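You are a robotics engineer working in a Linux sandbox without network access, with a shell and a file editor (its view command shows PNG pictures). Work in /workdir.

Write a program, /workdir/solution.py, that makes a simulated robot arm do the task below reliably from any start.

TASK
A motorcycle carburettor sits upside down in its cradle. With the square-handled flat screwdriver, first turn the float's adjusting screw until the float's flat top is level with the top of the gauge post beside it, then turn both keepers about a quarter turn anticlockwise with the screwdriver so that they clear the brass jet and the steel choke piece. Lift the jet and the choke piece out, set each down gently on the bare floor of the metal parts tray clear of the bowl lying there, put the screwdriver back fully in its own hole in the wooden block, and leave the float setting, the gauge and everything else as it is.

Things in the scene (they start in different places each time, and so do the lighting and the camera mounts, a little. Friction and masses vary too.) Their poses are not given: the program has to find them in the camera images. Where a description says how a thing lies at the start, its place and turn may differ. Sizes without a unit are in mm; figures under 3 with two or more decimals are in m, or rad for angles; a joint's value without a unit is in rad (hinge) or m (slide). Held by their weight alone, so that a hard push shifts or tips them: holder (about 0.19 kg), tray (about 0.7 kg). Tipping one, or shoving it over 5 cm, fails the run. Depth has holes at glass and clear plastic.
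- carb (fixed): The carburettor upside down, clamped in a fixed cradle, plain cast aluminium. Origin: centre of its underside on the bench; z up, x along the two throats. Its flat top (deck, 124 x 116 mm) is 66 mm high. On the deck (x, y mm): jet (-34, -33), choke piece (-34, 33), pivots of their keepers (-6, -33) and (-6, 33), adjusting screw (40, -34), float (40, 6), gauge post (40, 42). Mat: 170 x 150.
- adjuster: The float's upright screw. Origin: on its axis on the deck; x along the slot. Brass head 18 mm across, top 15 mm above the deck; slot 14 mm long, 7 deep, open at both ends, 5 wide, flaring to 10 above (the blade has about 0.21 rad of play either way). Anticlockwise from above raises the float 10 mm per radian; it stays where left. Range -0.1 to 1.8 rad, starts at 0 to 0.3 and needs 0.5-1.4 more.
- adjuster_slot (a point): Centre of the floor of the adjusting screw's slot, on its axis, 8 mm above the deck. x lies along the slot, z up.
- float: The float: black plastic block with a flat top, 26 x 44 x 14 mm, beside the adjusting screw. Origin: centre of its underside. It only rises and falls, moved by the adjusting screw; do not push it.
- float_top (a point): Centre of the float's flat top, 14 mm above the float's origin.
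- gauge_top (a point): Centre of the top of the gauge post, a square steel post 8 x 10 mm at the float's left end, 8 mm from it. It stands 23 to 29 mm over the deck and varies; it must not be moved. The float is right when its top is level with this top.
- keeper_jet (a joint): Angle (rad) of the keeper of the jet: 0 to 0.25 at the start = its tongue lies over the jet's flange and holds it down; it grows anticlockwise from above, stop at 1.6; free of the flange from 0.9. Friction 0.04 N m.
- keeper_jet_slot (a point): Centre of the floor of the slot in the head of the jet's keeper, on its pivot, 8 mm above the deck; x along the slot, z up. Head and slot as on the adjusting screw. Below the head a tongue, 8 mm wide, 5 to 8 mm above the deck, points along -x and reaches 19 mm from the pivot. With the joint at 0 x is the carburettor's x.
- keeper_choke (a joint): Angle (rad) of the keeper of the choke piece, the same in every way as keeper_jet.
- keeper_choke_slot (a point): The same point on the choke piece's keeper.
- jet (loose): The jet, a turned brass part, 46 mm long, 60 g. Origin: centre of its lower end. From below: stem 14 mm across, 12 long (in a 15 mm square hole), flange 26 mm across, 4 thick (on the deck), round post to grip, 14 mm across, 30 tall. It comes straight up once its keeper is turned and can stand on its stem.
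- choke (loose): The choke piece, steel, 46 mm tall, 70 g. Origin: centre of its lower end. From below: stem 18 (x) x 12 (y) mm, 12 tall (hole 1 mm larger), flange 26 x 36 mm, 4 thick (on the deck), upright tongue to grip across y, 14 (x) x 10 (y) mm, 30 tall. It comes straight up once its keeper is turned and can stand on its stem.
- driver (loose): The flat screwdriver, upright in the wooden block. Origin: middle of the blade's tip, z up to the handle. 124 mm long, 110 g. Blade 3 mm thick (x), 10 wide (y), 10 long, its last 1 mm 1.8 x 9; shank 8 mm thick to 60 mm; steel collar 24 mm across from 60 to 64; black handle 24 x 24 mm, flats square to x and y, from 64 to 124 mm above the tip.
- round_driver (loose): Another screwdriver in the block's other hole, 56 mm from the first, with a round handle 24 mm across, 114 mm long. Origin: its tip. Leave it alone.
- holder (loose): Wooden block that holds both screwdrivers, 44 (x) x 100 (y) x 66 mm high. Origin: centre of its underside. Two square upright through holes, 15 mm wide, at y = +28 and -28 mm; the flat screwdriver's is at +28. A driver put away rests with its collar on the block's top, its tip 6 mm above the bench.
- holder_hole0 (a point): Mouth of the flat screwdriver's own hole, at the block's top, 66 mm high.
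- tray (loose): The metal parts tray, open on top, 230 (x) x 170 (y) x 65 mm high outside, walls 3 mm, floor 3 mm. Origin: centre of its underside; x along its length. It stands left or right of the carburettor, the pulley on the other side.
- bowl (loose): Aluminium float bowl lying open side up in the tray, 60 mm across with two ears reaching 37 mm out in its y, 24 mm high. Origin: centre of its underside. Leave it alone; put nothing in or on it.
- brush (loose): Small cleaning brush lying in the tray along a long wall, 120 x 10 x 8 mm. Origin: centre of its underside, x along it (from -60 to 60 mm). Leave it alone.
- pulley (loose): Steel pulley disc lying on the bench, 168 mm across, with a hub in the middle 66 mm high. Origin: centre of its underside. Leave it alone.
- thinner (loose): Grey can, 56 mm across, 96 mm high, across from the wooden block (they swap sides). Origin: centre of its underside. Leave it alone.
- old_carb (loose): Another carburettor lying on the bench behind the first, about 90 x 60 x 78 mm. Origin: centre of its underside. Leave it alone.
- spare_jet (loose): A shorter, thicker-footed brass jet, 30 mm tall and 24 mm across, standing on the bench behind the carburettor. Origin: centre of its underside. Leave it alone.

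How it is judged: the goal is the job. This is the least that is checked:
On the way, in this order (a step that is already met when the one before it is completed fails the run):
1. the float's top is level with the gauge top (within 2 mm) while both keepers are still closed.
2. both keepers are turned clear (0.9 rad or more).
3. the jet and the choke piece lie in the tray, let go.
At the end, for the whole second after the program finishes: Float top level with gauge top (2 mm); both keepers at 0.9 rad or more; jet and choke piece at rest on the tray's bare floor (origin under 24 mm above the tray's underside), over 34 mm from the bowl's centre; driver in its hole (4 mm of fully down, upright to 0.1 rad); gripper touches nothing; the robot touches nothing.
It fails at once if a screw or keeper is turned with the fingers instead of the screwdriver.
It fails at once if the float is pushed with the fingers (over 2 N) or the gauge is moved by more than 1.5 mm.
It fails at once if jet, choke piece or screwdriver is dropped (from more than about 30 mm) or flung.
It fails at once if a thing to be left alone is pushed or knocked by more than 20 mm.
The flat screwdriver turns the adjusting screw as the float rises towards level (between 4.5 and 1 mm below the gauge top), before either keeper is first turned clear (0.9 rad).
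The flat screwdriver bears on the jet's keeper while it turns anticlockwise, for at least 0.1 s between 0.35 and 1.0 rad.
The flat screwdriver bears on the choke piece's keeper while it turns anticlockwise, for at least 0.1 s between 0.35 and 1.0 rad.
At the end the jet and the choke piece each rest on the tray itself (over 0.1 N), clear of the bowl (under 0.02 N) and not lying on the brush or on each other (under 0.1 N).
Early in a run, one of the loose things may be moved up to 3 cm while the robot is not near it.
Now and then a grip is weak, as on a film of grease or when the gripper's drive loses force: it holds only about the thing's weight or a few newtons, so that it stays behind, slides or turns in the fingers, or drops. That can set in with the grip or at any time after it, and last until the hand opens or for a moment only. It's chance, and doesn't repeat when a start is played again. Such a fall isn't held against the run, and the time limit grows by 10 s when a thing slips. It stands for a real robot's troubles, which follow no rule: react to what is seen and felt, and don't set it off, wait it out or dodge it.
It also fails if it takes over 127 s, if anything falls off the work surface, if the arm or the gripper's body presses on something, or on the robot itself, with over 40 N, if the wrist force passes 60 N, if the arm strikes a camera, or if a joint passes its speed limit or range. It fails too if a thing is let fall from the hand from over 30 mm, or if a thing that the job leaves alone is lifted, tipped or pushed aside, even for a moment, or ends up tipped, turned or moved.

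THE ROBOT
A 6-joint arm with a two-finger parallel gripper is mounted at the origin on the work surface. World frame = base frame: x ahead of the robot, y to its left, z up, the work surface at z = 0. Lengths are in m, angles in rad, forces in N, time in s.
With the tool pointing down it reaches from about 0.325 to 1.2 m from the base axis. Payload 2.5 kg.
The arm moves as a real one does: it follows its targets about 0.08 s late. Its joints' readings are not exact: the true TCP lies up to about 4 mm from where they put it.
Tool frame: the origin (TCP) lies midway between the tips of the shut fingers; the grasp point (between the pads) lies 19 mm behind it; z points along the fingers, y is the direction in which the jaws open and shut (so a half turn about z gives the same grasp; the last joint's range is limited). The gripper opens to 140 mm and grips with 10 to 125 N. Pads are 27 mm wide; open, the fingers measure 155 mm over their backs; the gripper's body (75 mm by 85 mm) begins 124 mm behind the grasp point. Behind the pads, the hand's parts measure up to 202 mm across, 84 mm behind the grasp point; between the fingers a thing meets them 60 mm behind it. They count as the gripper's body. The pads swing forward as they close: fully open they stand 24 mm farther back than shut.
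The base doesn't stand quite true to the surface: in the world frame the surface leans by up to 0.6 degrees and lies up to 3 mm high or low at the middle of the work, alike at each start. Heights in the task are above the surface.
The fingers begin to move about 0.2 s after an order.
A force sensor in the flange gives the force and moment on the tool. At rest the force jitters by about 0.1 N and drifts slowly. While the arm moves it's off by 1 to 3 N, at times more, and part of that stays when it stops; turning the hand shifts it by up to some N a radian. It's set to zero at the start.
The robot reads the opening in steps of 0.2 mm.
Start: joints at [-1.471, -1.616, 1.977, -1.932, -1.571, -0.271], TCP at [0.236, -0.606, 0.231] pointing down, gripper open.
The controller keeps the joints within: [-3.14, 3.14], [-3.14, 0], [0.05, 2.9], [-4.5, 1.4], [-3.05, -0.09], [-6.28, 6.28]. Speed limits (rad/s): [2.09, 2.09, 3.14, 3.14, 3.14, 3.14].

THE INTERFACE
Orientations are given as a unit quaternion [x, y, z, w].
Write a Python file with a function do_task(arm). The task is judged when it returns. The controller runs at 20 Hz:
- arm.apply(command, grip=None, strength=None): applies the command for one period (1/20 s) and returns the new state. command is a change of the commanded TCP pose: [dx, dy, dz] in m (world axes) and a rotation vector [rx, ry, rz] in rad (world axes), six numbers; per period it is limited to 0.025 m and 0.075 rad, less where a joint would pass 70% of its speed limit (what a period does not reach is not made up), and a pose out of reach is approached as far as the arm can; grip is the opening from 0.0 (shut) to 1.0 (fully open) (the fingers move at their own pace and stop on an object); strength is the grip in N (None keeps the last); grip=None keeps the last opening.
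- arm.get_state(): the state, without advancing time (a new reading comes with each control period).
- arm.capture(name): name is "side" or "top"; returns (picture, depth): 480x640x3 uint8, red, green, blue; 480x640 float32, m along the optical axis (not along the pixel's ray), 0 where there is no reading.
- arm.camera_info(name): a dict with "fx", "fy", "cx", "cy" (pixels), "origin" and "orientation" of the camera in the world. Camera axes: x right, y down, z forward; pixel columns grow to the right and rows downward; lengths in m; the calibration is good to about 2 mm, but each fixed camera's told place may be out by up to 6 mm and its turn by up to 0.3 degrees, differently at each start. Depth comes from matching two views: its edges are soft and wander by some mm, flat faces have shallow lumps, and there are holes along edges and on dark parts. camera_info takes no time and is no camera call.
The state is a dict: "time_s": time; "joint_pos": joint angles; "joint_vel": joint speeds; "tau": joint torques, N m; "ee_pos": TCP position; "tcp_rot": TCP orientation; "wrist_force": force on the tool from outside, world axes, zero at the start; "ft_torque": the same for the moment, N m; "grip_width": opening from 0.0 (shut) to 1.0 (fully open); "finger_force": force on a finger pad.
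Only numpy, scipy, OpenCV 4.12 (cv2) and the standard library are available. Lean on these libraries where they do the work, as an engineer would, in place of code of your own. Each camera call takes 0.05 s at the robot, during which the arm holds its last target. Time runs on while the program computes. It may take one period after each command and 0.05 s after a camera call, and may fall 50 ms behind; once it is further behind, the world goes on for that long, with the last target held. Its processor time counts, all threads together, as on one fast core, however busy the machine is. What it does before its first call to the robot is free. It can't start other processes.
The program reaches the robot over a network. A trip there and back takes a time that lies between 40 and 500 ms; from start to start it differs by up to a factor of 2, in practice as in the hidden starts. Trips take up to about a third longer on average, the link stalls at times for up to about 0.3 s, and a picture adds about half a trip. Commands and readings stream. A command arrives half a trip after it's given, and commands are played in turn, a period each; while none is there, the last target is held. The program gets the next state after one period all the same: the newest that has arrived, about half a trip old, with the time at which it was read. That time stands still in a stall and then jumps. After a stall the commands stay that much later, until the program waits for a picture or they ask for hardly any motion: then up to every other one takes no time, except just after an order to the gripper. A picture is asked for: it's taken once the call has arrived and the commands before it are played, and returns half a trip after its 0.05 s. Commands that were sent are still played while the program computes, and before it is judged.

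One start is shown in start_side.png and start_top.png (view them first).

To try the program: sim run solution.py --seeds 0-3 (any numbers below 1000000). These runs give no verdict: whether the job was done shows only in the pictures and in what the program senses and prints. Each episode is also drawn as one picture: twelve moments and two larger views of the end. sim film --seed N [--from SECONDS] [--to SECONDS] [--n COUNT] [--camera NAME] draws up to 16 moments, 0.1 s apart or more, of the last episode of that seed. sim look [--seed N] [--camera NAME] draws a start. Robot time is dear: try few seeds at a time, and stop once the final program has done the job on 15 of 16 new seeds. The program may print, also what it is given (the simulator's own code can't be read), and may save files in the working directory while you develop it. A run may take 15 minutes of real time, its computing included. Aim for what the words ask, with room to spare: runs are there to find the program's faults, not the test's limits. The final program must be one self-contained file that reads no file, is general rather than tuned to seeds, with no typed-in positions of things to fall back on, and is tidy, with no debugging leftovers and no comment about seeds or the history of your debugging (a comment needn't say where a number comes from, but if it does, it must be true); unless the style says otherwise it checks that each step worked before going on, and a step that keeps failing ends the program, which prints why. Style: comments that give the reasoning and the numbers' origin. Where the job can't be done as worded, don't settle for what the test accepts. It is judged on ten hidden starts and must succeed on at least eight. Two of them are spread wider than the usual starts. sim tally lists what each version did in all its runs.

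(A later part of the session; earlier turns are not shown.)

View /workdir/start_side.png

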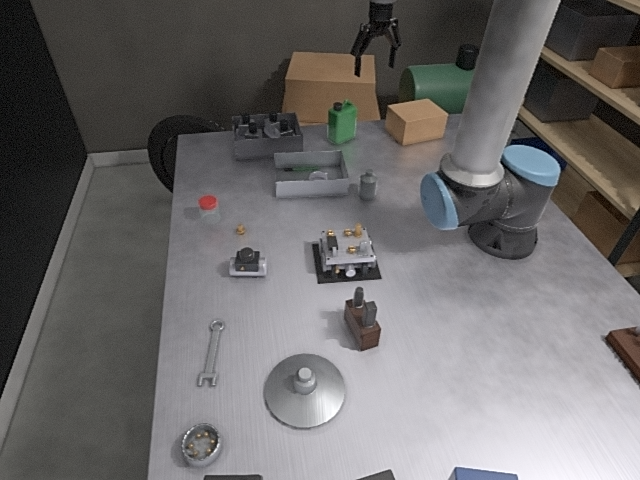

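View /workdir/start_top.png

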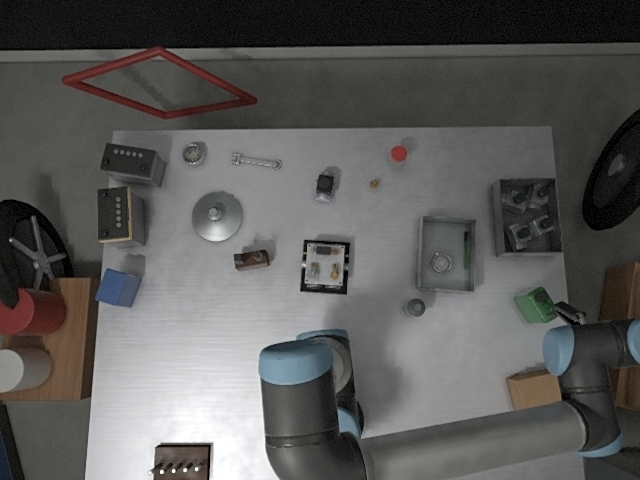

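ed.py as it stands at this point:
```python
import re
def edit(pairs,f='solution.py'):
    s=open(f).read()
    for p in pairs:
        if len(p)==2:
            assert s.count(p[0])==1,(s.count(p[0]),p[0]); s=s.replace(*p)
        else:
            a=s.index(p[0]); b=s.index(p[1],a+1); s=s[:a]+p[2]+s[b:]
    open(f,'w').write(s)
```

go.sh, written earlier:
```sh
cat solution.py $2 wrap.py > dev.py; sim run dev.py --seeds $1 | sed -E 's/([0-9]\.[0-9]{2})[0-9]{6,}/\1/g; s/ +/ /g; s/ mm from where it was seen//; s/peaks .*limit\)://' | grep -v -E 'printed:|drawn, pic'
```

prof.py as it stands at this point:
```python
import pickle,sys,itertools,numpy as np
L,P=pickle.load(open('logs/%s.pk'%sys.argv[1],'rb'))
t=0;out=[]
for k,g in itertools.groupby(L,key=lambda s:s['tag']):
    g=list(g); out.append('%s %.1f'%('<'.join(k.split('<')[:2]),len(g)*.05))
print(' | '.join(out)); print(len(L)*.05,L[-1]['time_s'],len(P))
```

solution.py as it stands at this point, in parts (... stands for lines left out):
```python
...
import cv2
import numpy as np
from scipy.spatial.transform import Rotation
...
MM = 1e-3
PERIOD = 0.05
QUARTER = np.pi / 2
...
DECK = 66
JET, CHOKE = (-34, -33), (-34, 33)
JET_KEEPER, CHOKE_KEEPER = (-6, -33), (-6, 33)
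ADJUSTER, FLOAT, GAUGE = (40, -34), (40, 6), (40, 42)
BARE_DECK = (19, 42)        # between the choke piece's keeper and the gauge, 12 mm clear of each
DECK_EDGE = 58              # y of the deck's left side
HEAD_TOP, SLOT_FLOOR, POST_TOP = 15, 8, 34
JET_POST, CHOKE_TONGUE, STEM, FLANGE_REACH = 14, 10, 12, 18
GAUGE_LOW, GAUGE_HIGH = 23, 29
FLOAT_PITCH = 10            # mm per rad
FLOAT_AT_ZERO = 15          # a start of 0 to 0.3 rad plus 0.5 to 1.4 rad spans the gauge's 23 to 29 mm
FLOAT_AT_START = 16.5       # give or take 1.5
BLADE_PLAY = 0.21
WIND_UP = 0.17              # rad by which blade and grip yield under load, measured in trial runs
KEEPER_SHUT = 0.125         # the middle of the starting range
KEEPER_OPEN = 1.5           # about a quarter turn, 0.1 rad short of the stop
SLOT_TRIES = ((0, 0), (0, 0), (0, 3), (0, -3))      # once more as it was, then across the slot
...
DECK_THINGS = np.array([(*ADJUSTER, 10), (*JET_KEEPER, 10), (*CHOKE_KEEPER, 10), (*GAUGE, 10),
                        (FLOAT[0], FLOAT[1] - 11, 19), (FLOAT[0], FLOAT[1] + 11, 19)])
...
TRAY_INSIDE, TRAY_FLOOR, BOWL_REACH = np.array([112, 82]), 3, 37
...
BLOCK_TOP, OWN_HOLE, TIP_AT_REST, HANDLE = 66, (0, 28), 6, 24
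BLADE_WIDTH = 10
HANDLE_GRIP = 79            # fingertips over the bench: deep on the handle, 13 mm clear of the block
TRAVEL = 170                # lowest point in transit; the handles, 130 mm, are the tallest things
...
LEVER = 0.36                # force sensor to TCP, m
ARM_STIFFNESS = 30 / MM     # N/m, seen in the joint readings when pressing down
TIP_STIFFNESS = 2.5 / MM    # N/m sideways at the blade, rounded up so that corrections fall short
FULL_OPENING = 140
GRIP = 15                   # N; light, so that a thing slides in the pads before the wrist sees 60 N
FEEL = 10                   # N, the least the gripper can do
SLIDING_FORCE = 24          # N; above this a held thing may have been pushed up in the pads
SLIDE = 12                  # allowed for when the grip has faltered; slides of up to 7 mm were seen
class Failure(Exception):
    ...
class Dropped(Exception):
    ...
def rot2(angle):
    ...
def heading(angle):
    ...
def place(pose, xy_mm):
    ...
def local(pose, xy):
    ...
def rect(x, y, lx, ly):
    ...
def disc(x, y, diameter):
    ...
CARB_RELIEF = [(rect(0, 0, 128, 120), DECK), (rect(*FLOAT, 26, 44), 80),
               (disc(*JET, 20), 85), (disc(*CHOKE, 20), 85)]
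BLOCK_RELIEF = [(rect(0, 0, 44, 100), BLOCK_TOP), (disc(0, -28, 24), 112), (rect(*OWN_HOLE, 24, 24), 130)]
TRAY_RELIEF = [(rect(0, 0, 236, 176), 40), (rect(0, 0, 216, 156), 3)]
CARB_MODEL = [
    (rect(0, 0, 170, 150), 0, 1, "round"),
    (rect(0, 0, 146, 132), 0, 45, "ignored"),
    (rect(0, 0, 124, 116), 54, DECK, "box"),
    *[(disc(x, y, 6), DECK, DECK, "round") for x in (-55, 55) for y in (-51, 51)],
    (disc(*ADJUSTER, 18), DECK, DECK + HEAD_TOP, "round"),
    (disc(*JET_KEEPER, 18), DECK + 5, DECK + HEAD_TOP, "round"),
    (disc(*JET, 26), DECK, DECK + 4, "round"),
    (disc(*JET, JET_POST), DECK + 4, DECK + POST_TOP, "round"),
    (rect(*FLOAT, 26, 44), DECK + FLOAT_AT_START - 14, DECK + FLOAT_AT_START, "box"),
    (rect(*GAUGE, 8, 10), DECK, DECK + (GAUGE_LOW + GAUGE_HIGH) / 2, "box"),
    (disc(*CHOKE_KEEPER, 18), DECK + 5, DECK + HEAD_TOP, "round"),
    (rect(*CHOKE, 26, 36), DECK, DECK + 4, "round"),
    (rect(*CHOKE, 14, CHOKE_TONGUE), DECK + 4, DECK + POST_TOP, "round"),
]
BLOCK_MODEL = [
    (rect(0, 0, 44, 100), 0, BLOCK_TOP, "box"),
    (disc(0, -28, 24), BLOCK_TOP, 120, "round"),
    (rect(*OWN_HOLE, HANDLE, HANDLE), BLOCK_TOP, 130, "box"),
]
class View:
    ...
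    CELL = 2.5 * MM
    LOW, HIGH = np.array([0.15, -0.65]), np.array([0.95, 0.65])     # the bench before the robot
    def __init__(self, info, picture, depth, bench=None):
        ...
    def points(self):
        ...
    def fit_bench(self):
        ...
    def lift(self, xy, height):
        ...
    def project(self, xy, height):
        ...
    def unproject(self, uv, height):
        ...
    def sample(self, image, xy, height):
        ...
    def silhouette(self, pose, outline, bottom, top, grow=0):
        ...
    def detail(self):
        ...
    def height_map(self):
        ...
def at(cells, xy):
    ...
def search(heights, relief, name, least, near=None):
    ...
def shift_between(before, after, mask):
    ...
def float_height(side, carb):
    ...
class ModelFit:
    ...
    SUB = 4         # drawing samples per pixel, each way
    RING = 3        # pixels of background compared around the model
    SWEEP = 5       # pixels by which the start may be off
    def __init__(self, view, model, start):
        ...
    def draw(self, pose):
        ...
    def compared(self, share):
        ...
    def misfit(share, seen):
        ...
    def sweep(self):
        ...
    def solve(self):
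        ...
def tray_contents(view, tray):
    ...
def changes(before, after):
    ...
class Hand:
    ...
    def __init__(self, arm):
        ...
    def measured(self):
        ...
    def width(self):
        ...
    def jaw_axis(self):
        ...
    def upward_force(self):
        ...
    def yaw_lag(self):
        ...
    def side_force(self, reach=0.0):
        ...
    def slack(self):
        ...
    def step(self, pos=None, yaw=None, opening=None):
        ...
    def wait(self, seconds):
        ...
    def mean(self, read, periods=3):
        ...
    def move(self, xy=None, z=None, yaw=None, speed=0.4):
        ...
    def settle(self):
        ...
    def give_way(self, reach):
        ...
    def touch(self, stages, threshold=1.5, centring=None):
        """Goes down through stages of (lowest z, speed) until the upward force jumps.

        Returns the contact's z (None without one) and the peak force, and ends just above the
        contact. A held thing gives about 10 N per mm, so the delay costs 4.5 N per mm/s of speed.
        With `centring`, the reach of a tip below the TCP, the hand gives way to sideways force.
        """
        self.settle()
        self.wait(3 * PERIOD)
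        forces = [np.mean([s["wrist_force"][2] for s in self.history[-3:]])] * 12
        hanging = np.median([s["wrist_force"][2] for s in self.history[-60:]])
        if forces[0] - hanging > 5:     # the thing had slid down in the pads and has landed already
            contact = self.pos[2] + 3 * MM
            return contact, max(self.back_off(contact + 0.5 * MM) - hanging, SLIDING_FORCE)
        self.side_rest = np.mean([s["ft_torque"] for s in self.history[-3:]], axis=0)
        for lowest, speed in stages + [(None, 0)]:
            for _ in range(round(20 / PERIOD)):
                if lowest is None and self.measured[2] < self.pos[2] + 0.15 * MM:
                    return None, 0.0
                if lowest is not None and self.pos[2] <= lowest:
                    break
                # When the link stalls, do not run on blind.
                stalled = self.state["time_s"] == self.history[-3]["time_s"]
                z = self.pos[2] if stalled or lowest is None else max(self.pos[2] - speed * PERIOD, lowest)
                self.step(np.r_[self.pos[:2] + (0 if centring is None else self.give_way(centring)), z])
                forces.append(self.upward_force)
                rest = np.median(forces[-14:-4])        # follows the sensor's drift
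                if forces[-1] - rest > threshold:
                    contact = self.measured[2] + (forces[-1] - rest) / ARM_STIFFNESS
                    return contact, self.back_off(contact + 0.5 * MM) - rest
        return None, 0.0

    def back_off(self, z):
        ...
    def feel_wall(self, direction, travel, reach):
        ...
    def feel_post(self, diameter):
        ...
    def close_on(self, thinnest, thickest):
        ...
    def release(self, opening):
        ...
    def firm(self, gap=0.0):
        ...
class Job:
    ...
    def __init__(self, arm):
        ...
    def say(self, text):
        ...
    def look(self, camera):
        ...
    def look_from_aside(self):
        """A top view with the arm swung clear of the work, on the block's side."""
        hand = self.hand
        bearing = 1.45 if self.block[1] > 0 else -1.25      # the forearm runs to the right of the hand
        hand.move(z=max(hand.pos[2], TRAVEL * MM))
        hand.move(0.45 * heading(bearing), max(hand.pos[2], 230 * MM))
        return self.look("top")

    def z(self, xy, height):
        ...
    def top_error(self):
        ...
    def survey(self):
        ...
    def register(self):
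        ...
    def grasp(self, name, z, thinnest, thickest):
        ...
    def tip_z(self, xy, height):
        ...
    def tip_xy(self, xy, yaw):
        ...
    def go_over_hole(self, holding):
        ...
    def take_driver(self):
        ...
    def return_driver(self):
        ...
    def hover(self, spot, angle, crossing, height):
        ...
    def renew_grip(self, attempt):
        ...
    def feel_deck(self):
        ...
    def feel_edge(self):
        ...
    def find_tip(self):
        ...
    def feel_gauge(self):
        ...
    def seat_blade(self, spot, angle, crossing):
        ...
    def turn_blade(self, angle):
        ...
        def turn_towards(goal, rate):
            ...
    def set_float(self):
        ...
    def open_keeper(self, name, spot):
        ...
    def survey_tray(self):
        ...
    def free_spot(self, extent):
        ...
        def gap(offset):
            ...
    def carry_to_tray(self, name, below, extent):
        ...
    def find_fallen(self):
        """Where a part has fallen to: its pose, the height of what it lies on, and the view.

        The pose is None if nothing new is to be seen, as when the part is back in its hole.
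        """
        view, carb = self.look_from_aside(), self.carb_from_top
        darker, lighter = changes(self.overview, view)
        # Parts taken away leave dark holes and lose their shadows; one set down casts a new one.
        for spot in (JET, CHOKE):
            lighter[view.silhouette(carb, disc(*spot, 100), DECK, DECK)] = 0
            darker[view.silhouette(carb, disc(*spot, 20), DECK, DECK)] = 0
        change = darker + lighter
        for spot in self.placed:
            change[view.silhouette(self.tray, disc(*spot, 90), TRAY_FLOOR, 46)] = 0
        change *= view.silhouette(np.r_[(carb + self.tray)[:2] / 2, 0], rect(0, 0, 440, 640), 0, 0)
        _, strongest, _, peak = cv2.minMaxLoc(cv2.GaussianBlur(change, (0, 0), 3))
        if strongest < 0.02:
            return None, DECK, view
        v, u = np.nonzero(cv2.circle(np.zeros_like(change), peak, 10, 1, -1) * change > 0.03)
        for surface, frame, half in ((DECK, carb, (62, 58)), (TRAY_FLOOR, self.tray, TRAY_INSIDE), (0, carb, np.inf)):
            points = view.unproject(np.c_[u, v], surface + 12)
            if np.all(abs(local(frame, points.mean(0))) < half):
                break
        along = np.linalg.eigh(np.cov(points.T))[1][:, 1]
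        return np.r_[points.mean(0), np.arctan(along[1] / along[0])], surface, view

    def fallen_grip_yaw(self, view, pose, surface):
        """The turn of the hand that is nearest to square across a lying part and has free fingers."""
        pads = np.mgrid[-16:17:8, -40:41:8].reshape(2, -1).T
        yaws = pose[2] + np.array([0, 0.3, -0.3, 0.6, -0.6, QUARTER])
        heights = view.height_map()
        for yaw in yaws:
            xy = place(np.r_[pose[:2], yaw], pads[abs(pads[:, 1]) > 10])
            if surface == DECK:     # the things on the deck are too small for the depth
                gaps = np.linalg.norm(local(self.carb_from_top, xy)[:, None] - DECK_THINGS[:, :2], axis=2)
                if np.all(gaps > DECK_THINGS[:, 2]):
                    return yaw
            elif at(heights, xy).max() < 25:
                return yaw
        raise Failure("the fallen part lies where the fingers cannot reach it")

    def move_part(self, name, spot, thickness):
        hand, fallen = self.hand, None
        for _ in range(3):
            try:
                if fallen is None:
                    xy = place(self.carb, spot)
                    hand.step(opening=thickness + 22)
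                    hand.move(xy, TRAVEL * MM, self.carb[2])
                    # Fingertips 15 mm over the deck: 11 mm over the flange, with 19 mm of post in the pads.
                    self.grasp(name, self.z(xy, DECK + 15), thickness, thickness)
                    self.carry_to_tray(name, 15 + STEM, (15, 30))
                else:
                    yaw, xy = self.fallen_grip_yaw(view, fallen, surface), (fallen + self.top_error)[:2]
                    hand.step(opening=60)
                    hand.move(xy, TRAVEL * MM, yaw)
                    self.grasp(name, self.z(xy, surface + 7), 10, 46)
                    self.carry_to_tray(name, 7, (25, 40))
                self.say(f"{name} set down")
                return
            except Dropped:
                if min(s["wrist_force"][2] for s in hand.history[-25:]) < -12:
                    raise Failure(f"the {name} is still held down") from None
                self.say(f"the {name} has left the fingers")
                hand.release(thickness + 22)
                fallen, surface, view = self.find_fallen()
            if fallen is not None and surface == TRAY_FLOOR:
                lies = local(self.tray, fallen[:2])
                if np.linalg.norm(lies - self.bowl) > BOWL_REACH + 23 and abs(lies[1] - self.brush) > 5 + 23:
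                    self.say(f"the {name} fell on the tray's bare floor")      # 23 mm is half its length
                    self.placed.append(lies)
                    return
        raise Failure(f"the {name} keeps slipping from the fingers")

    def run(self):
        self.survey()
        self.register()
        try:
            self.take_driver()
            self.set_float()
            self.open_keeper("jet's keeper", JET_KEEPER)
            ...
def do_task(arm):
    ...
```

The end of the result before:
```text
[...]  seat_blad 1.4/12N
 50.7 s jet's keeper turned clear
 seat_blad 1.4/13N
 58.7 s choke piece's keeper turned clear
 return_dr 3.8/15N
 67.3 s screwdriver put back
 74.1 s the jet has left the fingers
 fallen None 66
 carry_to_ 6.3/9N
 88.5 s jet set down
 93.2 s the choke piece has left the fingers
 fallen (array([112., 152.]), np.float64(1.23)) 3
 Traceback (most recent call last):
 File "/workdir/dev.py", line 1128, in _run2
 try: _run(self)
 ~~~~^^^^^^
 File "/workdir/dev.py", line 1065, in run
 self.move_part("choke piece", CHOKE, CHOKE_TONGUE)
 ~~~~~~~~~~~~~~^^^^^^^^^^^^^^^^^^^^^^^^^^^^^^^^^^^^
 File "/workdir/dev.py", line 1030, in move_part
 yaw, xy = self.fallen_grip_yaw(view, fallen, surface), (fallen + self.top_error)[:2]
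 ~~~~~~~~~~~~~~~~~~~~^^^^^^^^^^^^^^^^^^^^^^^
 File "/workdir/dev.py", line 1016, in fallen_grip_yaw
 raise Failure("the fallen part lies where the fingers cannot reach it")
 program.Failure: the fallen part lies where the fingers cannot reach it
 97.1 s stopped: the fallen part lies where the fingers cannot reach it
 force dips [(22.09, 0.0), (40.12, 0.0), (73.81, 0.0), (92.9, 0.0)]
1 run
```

```bash
cd /workdir; cat > fv.py <<'E'
import pickle,sys
from solution import *
L,P=pickle.load(open('logs/%s.pk'%sys.argv[1],'rb')); T=[View(p[1],*p[2]) for p in P if p[0]=='top']
ref=T[1]; rows=[]
for v in T[2:5]:
    d,l=changes(ref,v); sl=np.s_[170:330,190:480]
    im=np.clip(v.picture[...,::-1]/np.median(v.picture[sl])*120,0,255)
    print(cv2.GaussianBlur(d+l,(0,0),3)[sl].max())
    rows.append(np.hstack([im[sl],np.clip(np.dstack([d,0*d,l])[sl]*800,0,255)]))
cv2.imwrite('o.png',cv2.resize(np.vstack(rows).astype(np.uint8),None,fx=2.5,fy=2.5))
E
python3 fv.py 0.23531
```

View /workdir/o.png

```text
0.027256278
0.26378357
0.255077
```

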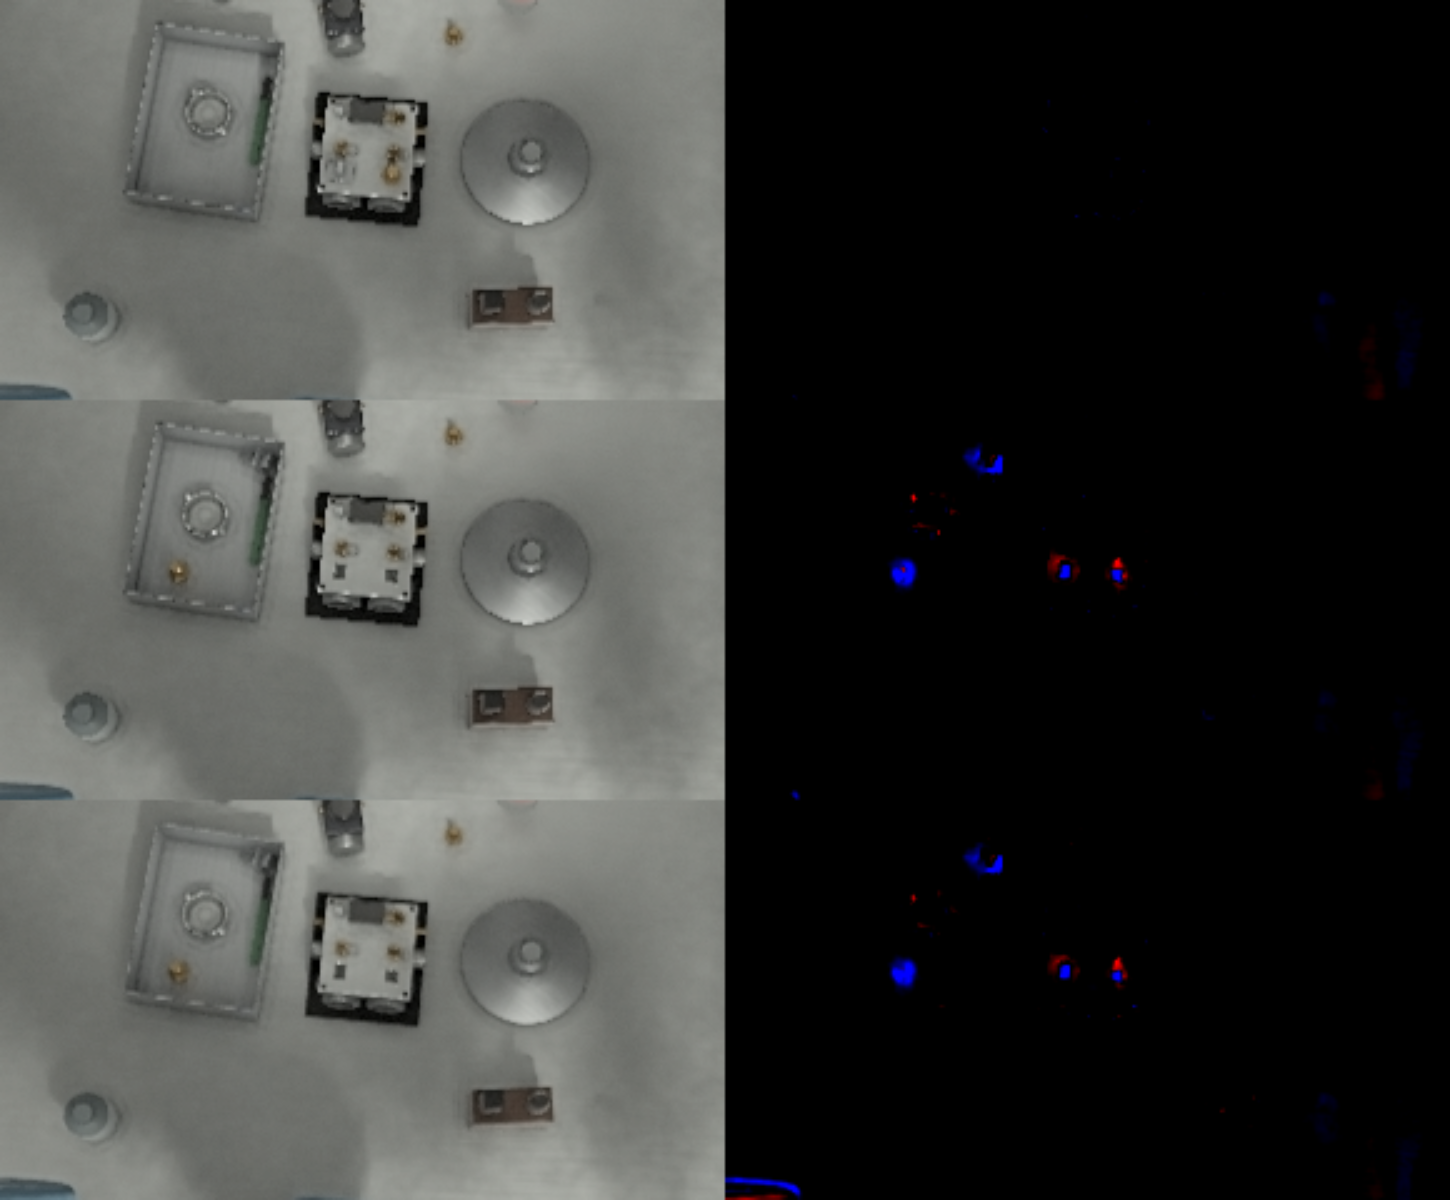

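```bash
cd /workdir; python3 - <<'E'
from ed import edit
edit([
("strongest < 0.02:","strongest < 0.05:        # in trials a part gave 0.25 and shifting shadows 0.03"),
("max(hand.pos[2], 230 * MM))","max(hand.pos[2], 230 * MM), self.block[2] + QUARTER)"),
('''and has free fingers."""''','''with free fingers, or None."""'''),
("""        raise Failure("the fallen part lies where the fingers cannot reach it")
""","        return None\n"),
("""                    yaw, xy = self.fallen_grip_yaw(view, fallen, surface), (fallen + self.top_error)[:2]
                    hand.step(opening=60)
                    hand.move(xy, TRAVEL * MM, yaw)
""","""                    xy = (fallen + self.top_error)[:2]
                    hand.step(opening=60)
                    hand.move(xy, TRAVEL * MM, fallen[2])
"""),
("                fallen, surface, view = self.find_fallen()","        raise Failure(f\"the {name} keeps",'''            fallen, surface, view = self.find_fallen()
            if fallen is None:
                continue
            yaw = self.fallen_grip_yaw(view, fallen, surface)
            if surface == TRAY_FLOOR:
                lies = local(self.tray, fallen[:2])
                clear = min(np.linalg.norm(lies - self.bowl) - BOWL_REACH, abs(lies[1] - self.brush) - 5) > PART_LENGTH / 2
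                if clear or yaw is None:
                    self.say(f"the {name} fell into the tray"
                             + ("" if clear else ", out of reach and perhaps touching the bowl or the brush"))
                    self.placed.append(lies)
                    return
            if yaw is None:
                raise Failure(f"the {name} fell where the fingers cannot reach it")
            fallen[2] = yaw
'''),
("JET_POST, CHOKE_TONGUE, STEM, FLANGE_REACH = 14, 10, 12, 18","JET_POST, CHOKE_TONGUE, STEM, FLANGE_REACH, PART_LENGTH = 14, 10, 12, 18, 46"),
("surface + 7), 10, 46)","surface + 7), CHOKE_TONGUE, PART_LENGTH)"),
("TRAY_FLOOR, 46)]","TRAY_FLOOR, PART_LENGTH)]"),
])
E
(echo "WHEN={'jet':14,'choke piece':16}"; cat inj2.py) > inj.py; sh go.sh 12-13 inj.py | grep -v -E 'feel_|seat_|turned|File|\^'
```

```text
seed 12: ran (117.49 s, 0.72 s of it while the program computed)
  {'wrist_N': 22.48, 'joint_speed': 0.47}
 log 0.24790
 15.5 s no firm grip on the screwdriver
 18.8 s screwdriver taken
 return_dr 4.2/17N
 65.6 s screwdriver put back
 73.7 s the jet has left the fingers
 fallen (array([-179., -30.]), np.float64(-0.86)) 0
 carry_to_ 6.3/8N
 91.4 s jet set down
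 96.2 s the choke piece has left the fingers
 fallen (array([ -39., -143.]), np.float64(-1.12)) 0
 carry_to_ 6.2/10N
 114.5 s choke piece set down
 115.0 s done
 force dips [(73.39, 4.6), (95.98, 0.0)]
seed 13: ran (111.84 s, 0.57 s of it while the program computed)
  {'wrist_N': 17.1, 'joint_speed': 0.48}
 log 0.26263
 15.2 s screwdriver taken
 return_dr 4.1/13N
 61.0 s screwdriver put back
 69.0 s the jet has left the fingers
 fallen (array([-20., -7.]), np.float64(1.43)) 66
 carry_to_ 6.8/7N
 85.3 s jet set down
 89.3 s no firm grip on the choke piece
 92.9 s the choke piece has left the fingers
 fallen (array([-24., -15.]), np.float64(1.47)) 66
 carry_to_ 6.9/4N
 109.2 s choke piece set down
 109.6 s done
 force dips [(68.71, 0.0), (88.22, 4.8), (92.62, 0.0)]
2 run
```

```bash
cd /workdir; python3 - <<'E'
import pickle,numpy as np,cv2
rows=[]
for n in ('0.24790','0.26263'):
    L,P=pickle.load(open('logs/%s.pk'%n,'rb')); T=[p[2][0] for p in P if p[0]=='top']
    g=lambda im:cv2.resize(np.clip(im/np.median(im)*130,0,255).astype(np.uint8)[...,::-1],None,fx=2,fy=2)
    rows.append(np.hstack([g(T[2][160:360,210:480]),g(T[3][160:360,210:480]),g(P[-2][2][0][110:310,190:460])]))
cv2.imwrite('o.png',np.vstack(rows))
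E
```

View /workdir/o.png

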